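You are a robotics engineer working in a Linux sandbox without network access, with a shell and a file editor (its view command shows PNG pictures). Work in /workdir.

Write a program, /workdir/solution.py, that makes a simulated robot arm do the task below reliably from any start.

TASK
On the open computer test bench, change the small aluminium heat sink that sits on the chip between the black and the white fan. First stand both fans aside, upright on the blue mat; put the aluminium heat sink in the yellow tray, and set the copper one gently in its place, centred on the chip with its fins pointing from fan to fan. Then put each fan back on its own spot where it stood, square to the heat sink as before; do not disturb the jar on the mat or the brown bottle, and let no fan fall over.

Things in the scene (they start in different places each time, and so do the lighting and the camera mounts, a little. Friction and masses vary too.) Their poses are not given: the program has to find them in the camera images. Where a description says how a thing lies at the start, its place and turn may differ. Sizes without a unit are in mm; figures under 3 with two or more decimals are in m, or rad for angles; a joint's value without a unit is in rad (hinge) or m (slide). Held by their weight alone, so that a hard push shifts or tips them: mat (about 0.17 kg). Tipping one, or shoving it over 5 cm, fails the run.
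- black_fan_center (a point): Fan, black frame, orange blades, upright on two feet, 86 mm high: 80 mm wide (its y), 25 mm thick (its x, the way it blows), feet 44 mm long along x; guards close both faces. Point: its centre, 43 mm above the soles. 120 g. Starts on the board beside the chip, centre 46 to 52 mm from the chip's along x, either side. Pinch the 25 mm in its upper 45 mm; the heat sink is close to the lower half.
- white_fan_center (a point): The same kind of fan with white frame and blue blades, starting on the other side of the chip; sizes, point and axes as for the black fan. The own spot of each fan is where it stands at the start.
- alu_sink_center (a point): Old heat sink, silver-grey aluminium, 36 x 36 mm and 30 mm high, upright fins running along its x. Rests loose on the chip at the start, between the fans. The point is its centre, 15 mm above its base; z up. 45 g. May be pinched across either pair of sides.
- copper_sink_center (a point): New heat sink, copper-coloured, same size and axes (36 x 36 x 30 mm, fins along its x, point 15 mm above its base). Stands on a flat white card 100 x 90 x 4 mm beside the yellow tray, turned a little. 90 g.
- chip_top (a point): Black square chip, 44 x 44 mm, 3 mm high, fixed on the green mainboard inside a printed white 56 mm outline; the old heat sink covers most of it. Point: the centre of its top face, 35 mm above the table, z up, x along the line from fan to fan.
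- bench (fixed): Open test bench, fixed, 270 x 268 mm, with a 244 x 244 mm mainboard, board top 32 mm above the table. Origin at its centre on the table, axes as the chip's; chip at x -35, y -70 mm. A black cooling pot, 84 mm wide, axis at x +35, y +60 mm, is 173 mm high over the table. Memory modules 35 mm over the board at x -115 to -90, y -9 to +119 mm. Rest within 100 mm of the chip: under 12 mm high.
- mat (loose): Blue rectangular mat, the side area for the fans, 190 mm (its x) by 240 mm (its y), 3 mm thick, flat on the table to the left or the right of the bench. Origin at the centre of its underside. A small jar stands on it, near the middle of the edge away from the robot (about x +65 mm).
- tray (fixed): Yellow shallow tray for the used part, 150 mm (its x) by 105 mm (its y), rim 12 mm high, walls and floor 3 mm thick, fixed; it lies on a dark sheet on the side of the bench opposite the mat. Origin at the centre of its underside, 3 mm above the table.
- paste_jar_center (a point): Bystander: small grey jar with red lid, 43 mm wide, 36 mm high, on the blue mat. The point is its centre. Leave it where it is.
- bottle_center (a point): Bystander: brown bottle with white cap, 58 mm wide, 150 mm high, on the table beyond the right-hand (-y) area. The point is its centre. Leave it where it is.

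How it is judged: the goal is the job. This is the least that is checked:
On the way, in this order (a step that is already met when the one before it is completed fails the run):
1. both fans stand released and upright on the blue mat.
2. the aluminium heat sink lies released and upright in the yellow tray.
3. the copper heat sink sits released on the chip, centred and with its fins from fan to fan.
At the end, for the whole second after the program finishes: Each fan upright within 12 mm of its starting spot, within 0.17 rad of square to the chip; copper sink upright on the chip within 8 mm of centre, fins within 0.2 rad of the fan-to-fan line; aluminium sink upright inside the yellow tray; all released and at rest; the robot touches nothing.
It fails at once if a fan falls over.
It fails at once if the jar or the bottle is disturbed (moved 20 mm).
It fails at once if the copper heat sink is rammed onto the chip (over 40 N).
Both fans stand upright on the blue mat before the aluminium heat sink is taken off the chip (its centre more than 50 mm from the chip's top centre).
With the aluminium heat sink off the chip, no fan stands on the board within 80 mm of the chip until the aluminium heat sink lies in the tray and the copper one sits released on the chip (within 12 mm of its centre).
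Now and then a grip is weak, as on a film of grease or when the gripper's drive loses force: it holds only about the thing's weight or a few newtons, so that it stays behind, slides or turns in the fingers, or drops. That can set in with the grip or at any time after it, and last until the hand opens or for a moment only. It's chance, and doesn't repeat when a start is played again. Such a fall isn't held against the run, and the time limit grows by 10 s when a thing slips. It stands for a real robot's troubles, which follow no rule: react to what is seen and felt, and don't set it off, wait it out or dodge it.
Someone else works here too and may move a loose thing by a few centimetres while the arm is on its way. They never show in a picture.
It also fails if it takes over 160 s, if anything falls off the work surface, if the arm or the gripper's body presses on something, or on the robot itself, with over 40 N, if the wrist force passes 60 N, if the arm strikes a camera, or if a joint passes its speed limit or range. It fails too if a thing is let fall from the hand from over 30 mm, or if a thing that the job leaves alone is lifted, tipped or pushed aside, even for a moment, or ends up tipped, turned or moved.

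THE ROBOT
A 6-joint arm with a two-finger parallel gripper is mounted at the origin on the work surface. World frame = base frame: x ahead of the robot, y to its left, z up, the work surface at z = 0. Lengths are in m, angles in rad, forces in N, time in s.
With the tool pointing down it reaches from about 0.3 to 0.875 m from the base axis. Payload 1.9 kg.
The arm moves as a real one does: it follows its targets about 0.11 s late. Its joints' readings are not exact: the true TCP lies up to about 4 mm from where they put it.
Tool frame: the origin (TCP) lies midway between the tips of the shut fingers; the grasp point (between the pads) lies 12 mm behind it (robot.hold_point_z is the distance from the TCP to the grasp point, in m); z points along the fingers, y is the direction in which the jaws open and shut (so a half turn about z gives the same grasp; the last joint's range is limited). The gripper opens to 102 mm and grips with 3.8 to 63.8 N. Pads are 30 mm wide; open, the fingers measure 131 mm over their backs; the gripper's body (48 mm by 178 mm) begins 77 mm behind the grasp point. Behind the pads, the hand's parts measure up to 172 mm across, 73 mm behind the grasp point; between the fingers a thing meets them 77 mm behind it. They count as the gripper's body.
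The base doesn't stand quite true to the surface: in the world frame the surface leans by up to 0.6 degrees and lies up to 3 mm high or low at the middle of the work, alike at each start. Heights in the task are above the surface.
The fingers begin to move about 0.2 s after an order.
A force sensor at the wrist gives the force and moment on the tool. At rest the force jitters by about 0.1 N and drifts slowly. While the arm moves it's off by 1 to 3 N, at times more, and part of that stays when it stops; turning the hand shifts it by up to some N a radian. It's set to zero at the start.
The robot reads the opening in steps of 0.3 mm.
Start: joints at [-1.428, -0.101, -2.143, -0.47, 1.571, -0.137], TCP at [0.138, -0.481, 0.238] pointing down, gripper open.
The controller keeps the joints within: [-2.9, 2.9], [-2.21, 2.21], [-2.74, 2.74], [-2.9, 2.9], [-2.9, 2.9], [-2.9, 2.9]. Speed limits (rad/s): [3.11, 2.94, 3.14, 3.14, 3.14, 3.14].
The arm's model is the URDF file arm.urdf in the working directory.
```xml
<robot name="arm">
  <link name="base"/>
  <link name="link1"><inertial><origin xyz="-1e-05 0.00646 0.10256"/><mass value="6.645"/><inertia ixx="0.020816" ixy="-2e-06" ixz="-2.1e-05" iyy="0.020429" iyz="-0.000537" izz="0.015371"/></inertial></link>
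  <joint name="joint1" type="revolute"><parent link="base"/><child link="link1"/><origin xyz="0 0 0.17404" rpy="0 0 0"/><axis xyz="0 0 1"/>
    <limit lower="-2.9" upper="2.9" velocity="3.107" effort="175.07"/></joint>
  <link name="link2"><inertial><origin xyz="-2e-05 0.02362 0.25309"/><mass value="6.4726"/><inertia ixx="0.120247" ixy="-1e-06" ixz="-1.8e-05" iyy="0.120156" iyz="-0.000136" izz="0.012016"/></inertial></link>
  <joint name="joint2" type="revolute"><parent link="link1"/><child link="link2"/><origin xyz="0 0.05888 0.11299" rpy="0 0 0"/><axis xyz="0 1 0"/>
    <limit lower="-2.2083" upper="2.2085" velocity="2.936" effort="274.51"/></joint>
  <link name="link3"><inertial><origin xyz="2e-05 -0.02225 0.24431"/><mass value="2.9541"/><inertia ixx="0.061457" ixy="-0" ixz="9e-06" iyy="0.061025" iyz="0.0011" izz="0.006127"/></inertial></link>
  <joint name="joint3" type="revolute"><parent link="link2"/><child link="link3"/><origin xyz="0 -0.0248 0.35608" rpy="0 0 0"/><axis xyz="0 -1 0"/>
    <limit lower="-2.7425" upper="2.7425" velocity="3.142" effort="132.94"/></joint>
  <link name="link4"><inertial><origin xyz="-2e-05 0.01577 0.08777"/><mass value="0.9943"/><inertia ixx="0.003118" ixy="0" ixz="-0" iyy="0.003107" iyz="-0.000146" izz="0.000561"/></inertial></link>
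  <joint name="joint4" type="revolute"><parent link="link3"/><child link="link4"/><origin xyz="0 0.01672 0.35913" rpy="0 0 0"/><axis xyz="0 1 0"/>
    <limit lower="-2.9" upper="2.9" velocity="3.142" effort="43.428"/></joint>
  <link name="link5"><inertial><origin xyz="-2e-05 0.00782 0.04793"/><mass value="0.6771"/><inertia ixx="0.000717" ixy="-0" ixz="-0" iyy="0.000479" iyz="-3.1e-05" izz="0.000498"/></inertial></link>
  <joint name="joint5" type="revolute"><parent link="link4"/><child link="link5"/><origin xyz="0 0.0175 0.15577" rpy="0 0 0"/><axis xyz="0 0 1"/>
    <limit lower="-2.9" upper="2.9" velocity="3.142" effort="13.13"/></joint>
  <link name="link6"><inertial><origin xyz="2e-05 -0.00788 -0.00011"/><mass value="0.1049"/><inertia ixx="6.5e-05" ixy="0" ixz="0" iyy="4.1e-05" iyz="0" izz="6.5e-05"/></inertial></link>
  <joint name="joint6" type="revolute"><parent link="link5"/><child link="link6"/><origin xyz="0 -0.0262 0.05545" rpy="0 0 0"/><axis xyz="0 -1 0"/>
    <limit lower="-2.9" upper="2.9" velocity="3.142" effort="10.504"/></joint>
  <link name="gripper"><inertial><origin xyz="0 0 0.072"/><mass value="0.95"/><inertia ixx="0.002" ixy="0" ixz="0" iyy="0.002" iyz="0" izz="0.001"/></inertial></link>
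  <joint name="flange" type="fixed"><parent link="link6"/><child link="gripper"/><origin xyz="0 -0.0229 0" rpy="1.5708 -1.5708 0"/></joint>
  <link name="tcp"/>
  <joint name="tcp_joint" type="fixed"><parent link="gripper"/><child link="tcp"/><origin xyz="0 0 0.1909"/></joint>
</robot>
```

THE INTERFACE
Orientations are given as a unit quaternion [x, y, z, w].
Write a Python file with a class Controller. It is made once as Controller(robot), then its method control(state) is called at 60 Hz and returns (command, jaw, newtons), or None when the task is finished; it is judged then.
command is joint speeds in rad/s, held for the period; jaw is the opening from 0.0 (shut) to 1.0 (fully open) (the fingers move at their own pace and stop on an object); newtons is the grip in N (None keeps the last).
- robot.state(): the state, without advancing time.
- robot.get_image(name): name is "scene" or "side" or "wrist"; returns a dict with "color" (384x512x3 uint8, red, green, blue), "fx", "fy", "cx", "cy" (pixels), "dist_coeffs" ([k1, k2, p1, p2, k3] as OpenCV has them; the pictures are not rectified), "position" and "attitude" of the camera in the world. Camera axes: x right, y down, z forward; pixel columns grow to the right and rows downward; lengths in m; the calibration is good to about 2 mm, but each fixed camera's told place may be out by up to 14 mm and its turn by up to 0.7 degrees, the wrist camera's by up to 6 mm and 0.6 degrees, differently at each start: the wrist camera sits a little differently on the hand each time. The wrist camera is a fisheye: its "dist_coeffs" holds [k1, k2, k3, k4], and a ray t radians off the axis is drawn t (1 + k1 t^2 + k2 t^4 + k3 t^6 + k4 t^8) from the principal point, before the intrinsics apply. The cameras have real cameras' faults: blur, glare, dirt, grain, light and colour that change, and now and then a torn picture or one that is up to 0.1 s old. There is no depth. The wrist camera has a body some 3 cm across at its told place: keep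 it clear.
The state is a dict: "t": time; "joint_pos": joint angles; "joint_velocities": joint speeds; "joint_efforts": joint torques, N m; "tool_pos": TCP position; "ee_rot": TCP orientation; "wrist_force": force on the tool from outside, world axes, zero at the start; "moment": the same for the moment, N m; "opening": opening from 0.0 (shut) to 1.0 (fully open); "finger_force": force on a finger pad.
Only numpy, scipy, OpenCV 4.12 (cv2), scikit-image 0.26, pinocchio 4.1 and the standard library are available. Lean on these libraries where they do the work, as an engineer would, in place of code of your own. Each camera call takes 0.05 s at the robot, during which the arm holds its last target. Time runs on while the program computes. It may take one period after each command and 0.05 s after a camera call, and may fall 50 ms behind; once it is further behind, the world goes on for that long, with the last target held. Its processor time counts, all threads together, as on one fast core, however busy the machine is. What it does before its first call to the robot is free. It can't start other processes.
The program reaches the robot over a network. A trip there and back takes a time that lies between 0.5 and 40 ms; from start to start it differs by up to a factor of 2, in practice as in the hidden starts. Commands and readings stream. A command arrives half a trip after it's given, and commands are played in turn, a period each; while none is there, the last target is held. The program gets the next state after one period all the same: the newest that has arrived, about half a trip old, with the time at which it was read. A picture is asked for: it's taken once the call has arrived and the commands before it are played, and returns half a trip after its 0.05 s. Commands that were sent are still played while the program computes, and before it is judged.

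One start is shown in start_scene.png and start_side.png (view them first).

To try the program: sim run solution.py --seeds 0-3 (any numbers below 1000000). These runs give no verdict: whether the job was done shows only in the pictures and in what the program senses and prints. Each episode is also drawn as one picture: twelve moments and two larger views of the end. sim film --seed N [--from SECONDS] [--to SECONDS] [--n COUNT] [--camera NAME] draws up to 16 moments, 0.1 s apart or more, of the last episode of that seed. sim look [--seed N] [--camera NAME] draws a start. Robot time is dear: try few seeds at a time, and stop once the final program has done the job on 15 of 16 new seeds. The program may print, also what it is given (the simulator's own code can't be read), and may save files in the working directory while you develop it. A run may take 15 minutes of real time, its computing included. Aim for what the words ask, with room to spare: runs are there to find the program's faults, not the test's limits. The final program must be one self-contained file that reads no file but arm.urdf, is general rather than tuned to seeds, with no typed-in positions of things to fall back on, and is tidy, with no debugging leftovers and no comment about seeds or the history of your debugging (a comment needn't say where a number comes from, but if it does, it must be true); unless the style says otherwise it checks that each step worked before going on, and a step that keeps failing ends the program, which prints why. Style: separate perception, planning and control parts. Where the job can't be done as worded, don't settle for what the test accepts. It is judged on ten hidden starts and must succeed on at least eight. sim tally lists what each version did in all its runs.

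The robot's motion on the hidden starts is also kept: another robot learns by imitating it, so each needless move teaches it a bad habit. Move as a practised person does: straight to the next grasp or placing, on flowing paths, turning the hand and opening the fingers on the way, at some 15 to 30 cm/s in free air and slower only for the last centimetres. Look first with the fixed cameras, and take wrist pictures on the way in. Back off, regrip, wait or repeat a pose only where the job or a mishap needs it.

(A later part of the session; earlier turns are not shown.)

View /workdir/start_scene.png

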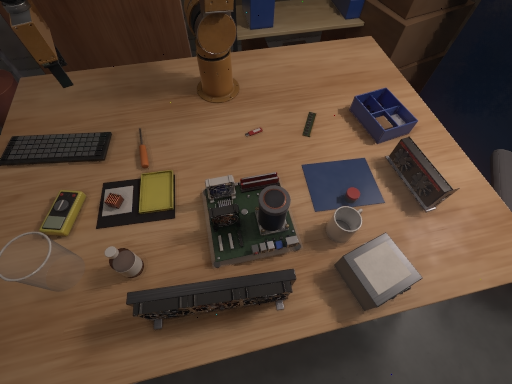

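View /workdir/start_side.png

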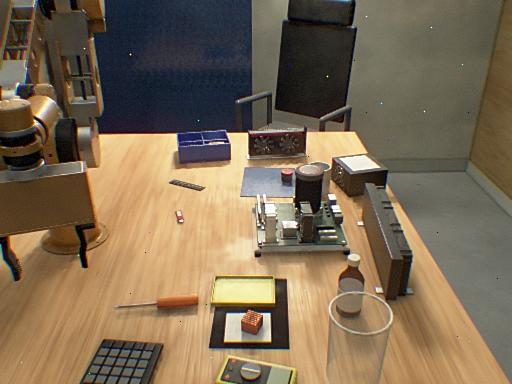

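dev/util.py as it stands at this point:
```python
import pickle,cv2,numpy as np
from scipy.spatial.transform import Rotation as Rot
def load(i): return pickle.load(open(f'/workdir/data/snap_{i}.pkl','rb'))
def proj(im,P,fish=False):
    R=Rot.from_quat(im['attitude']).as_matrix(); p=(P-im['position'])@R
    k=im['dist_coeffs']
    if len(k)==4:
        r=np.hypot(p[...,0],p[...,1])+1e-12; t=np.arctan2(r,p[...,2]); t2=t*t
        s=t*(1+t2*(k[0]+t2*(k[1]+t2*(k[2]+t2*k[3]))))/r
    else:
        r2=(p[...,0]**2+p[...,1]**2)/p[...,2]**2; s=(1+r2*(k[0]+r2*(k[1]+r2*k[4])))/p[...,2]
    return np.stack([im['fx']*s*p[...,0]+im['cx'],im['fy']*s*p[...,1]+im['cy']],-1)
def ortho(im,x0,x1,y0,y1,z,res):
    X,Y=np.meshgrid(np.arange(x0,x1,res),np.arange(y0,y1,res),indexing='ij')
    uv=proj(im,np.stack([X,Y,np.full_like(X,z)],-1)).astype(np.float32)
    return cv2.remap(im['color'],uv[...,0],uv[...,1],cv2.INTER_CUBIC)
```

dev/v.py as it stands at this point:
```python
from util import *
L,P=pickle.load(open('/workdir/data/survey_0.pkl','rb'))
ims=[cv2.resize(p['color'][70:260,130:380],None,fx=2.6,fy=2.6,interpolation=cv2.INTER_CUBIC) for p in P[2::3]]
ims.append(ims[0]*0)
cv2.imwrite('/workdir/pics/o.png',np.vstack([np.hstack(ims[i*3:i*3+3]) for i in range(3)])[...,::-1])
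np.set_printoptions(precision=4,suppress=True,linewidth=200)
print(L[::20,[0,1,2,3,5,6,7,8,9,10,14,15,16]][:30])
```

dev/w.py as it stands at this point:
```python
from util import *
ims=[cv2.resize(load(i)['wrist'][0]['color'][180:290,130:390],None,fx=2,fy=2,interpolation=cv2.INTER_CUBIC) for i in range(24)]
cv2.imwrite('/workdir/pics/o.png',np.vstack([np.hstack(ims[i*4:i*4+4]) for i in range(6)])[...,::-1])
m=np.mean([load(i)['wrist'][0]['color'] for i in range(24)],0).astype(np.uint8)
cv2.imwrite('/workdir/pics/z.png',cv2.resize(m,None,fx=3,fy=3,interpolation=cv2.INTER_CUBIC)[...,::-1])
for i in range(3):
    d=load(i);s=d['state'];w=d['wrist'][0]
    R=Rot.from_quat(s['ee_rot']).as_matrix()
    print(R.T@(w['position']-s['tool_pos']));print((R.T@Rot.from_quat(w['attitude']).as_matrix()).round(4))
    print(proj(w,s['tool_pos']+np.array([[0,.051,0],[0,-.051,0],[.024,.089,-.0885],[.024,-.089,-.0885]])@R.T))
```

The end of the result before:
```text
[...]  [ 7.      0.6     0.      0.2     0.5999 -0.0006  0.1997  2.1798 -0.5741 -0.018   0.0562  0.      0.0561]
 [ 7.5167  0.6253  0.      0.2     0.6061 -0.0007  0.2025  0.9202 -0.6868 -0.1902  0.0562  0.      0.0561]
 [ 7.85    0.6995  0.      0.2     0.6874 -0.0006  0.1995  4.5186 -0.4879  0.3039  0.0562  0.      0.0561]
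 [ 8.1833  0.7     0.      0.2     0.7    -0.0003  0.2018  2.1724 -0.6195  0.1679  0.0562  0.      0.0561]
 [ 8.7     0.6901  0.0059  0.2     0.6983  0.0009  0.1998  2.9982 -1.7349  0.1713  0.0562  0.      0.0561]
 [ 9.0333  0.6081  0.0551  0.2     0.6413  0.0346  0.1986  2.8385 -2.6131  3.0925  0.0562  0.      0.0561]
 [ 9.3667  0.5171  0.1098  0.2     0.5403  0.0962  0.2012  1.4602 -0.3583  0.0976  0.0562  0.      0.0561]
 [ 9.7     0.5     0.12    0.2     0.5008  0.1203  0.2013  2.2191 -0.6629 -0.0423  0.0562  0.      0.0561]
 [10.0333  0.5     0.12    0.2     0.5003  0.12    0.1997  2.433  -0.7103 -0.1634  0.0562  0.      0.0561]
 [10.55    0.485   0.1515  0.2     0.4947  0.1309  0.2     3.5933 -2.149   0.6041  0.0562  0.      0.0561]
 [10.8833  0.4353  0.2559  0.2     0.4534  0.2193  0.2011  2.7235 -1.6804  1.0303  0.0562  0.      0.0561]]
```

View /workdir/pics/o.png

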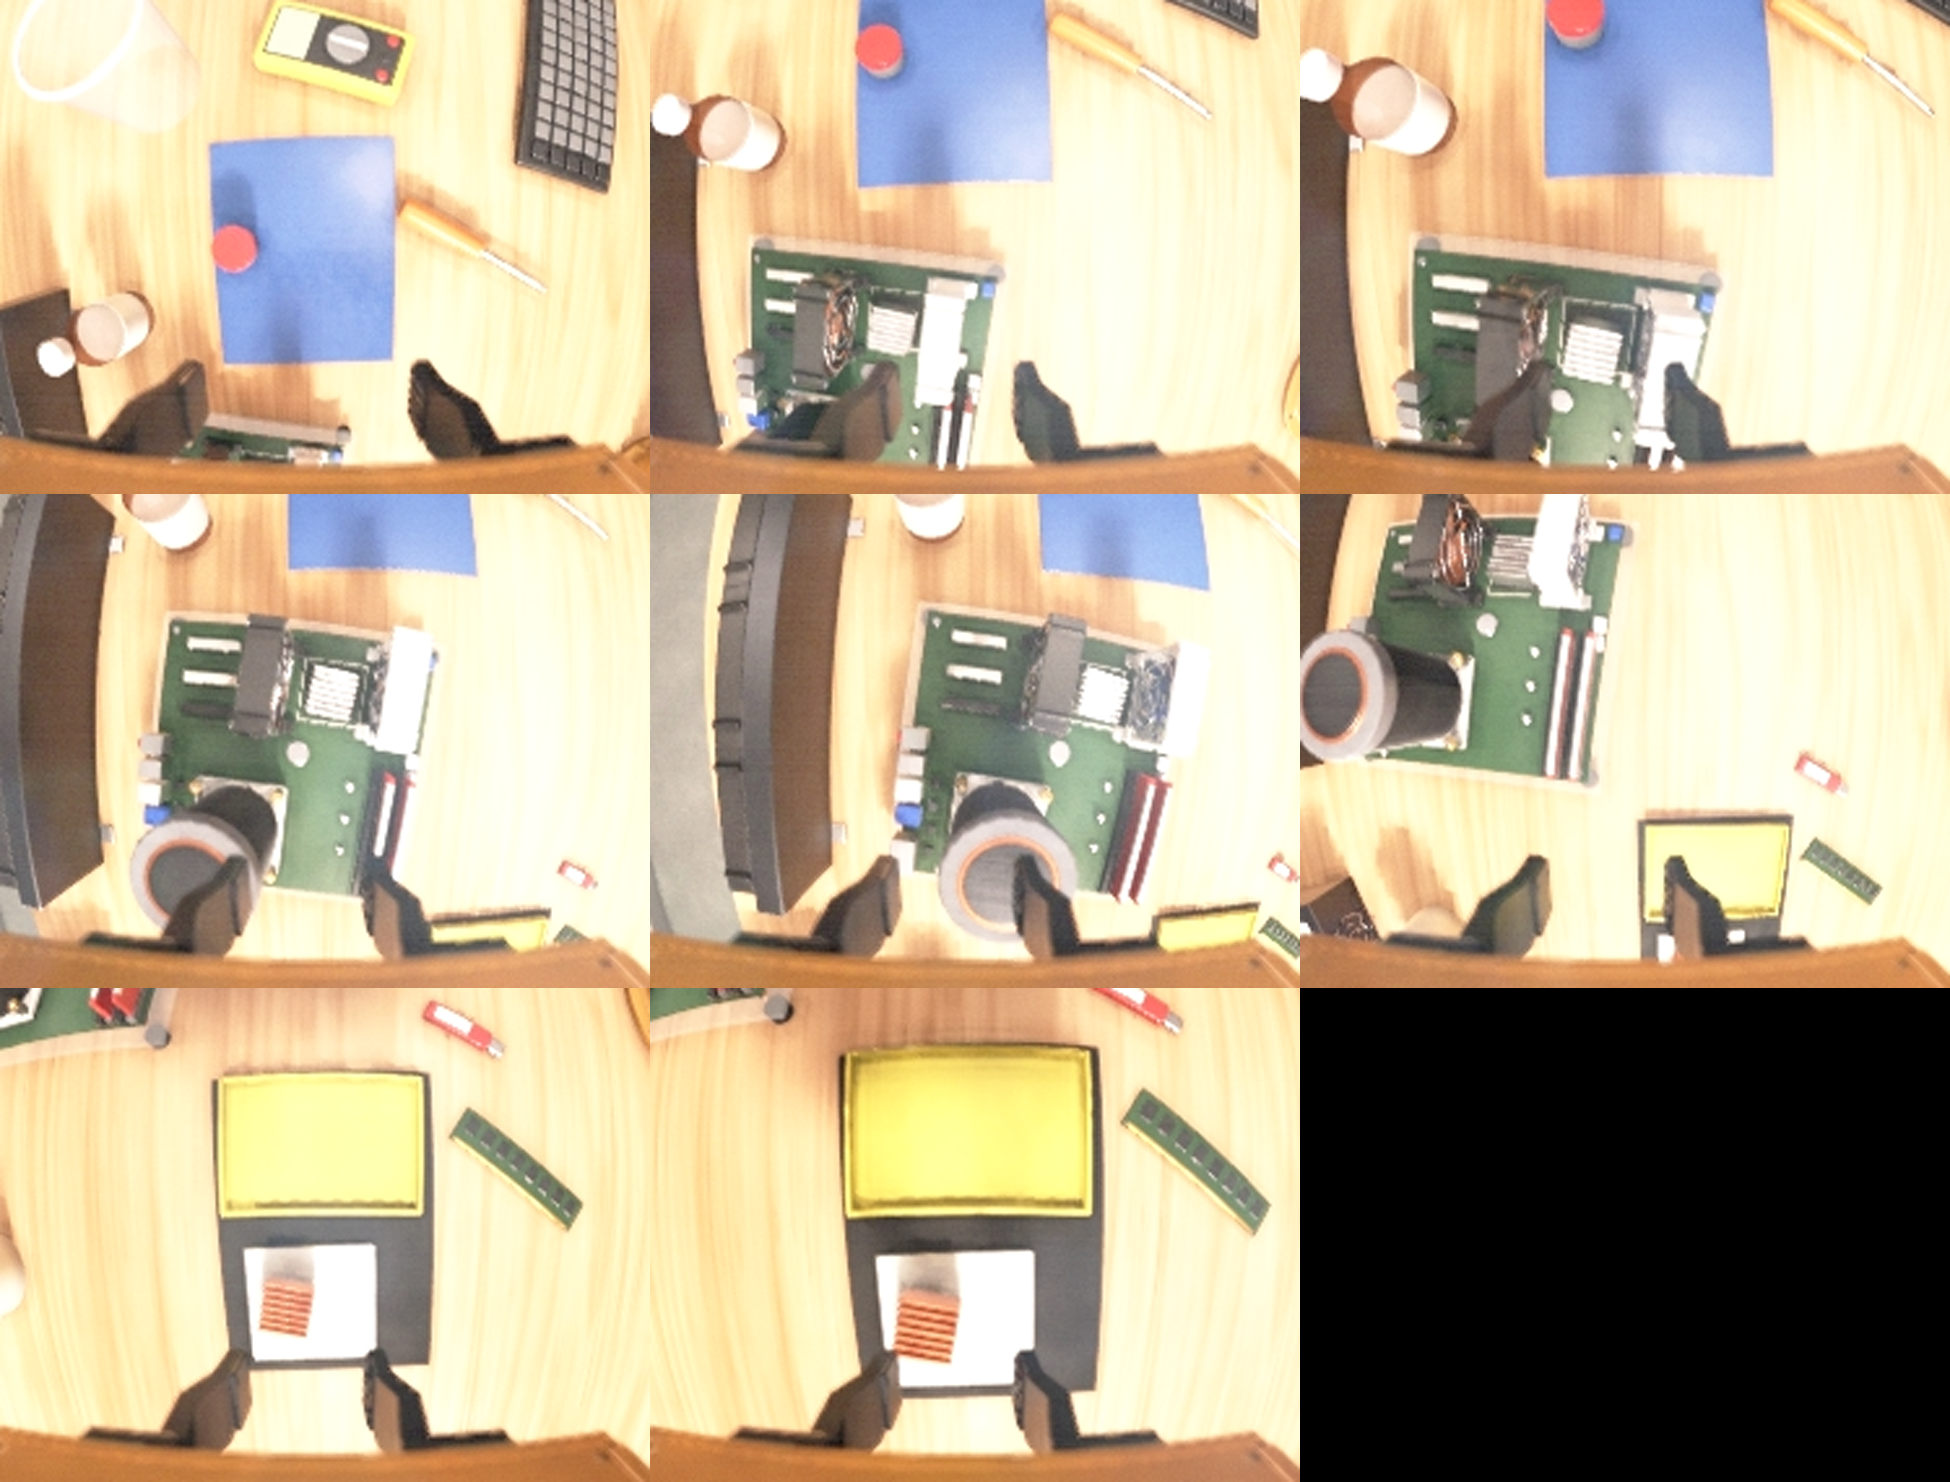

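```bash
cd /workdir; cat > dev/v.py <<'E'
from util import *
L,P=pickle.load(open('/workdir/data/survey_0.pkl','rb'))
def o2(ims,c,yaw,z,h=.15,res=.0003):
    a=np.arange(-h,h,res);X,Y=np.meshgrid(a,a,indexing='ij')
    W=np.stack([c[0]+X*np.cos(yaw)-Y*np.sin(yaw),c[1]+X*np.sin(yaw)+Y*np.cos(yaw),X*0+z],-1)
    o=[]
    for im in ims:
        uv=proj(im,W).astype(np.float32); o.append(cv2.remap(im['color'],uv[...,0],uv[...,1],cv2.INTER_CUBIC))
    o=np.mean(o,0).astype(np.uint8)
    for v in range(-140,141,20):
        k=int((v/1000+h)/res); o[k,::6]=(255,0,255);o[::6,k]=(255,0,255)
        cv2.putText(o,str(v),(0,k),0,.4,(0,0,255));cv2.putText(o,str(v),(k,12),0,.4,(0,0,255))
    return o
c=(.605,-.048);yaw=-.1
ims=[o2(P[2+3*k:5+3*k],c,yaw,.032) for k in (2,3,4,5)]
cv2.imwrite('/workdir/pics/o.png',np.vstack([np.hstack(ims[i*2:i*2+2]) for i in range(2)])[...,::-1])
E
python dev/v.py
```

View /workdir/pics/o.png

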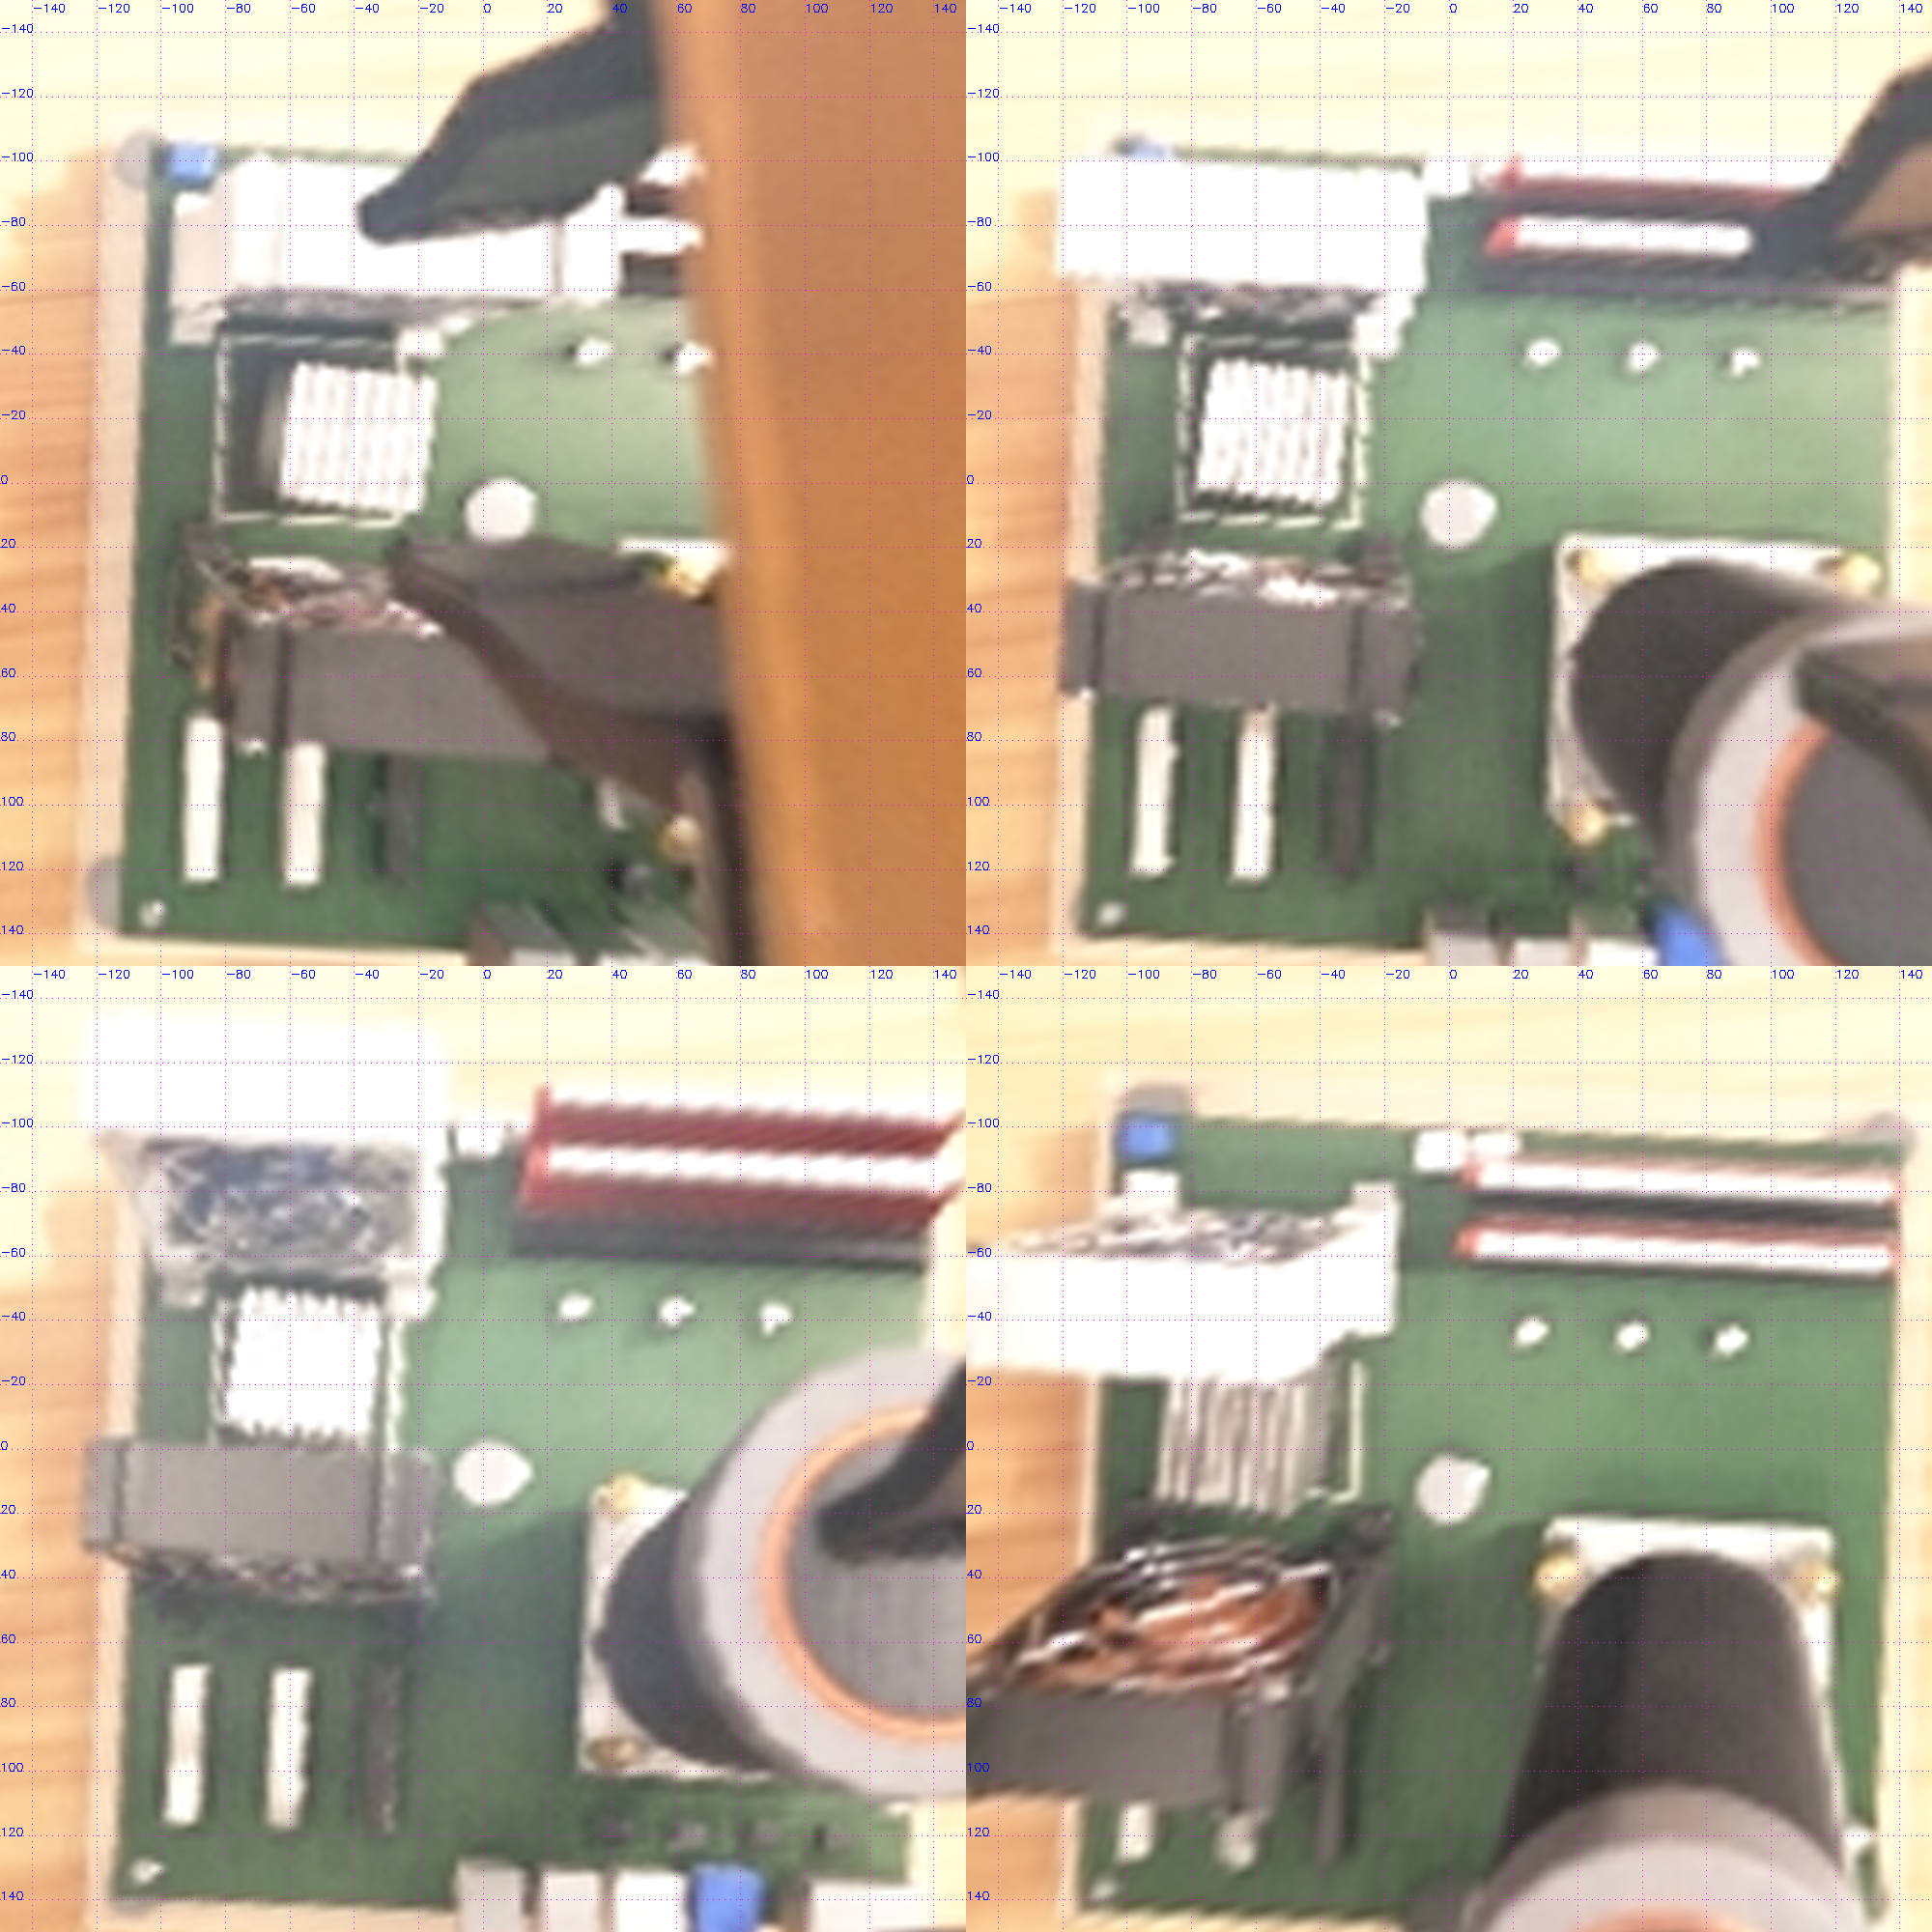

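```bash
cd /workdir; sed -i 's/^c=(.605,-.048);yaw=-.1/c=(.6245,-.0365);yaw=-.132/; s/ims=\[o2(P.*/ims=[o2(P[2+3*k:5+3*k],c,yaw,z) for k,z in ((3,.032),(3,.040),(4,.173),(5,.067))]/' dev/v.py; python dev/v.py
cat > dev/f.py <<'E'
from util import *
# aligned mean of the fingers
G=[];S=[]
for i in range(24):
    d=load(i); g=np.mean([w['color'].astype(np.float32).mean(2) for w in d['wrist']],0).astype(np.float32)
    g=np.clip(g/np.median(g[200:230,235:275]),0,1); G.append(g)
ref=np.mean(G,0)
for it in range(3):
    A=[];S=[]
    for g in G:
        W=np.eye(2,3,dtype=np.float32); m=np.zeros(g.shape,np.uint8); m[200:230,192:216]=1;m[200:230,280:312]=1
        _,W=cv2.findTransformECC(g,ref,W,cv2.MOTION_TRANSLATION,(3,50,1e-5),m,3); S.append(W[:,2].copy())
    S=np.array(S); mu=S.mean(0)
    for g,s in zip(G,S): A.append(cv2.warpAffine(g,np.c_[np.eye(2),s-mu],(512,384),flags=cv2.INTER_CUBIC))
    ref=np.median(A,0).astype(np.float32)
print(S.std(0),S.min(0),S.max(0))
d=load(0);s=d['state'];w=dict(d['wrist'][0]);R=Rot.from_quat(s['ee_rot']).as_matrix()
X,Y=np.meshgrid(np.arange(-.04,.03,.0001),np.arange(-.1,.1,.0001),indexing='ij')
uv=proj(w,s['tool_pos']+np.stack([X,Y,X*0-.005],-1)@R.T).astype(np.float32)
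o=cv2.cvtColor((cv2.remap(ref,uv[...,0],uv[...,1],cv2.INTER_CUBIC).clip(0,1)*255).astype(np.uint8),cv2.COLOR_GRAY2BGR)
for v in range(-100,100,10):
    k=(v+100)*10;o[::5,k]=(255,0,255);cv2.putText(o,str(v),(k,12),0,.4,(0,0,255))
for v in range(-40,30,10):
    k=(v+40)*10;o[k,::5]=(255,0,255);cv2.putText(o,str(v),(0,k),0,.4,(0,0,255))
cv2.imwrite('/workdir/pics/z.png',o)
g=cv2.remap(ref,uv[...,0],uv[...,1],cv2.INTER_CUBIC)
from skimage.measure import find_contours,approximate_polygon
for c in find_contours(g,.6):
    if len(c)>300: print((approximate_polygon(c,3)/10-[40,100]).round(1).tolist())
E
python dev/f.py
```

View /workdir/pics/o.png

View /workdir/pics/z.png

```text
[1.6442581 2.0225089] [-2.652667  -2.6927636] [4.093408  5.2056293]
[[-11.4, -100.0], [-8.3, -96.4], [4.0, -72.8], [14.7, -58.8], [15.3, -57.3], [15.2, -54.0], [14.8, -52.5], [13.2, -50.2], [10.8, -49.4], [-4.0, -49.1], [-14.1, -49.6], [-27.7, -59.2], [-29.8, -61.2], [-31.4, -64.6], [-40.0, -72.1]]
[[-40.0, 66.7], [-27.4, 58.2], [-12.3, 51.8], [-9.1, 52.1], [-5.8, 51.7], [-3.7, 52.2], [-0.6, 51.7], [1.8, 52.3], [4.6, 51.7], [7.3, 52.3], [10.9, 51.8], [13.6, 53.0], [15.2, 54.7], [15.6, 58.2], [14.7, 60.9], [4.3, 69.4], [-7.6, 88.1], [-9.7, 90.0], [-23.4, 99.9]]
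```

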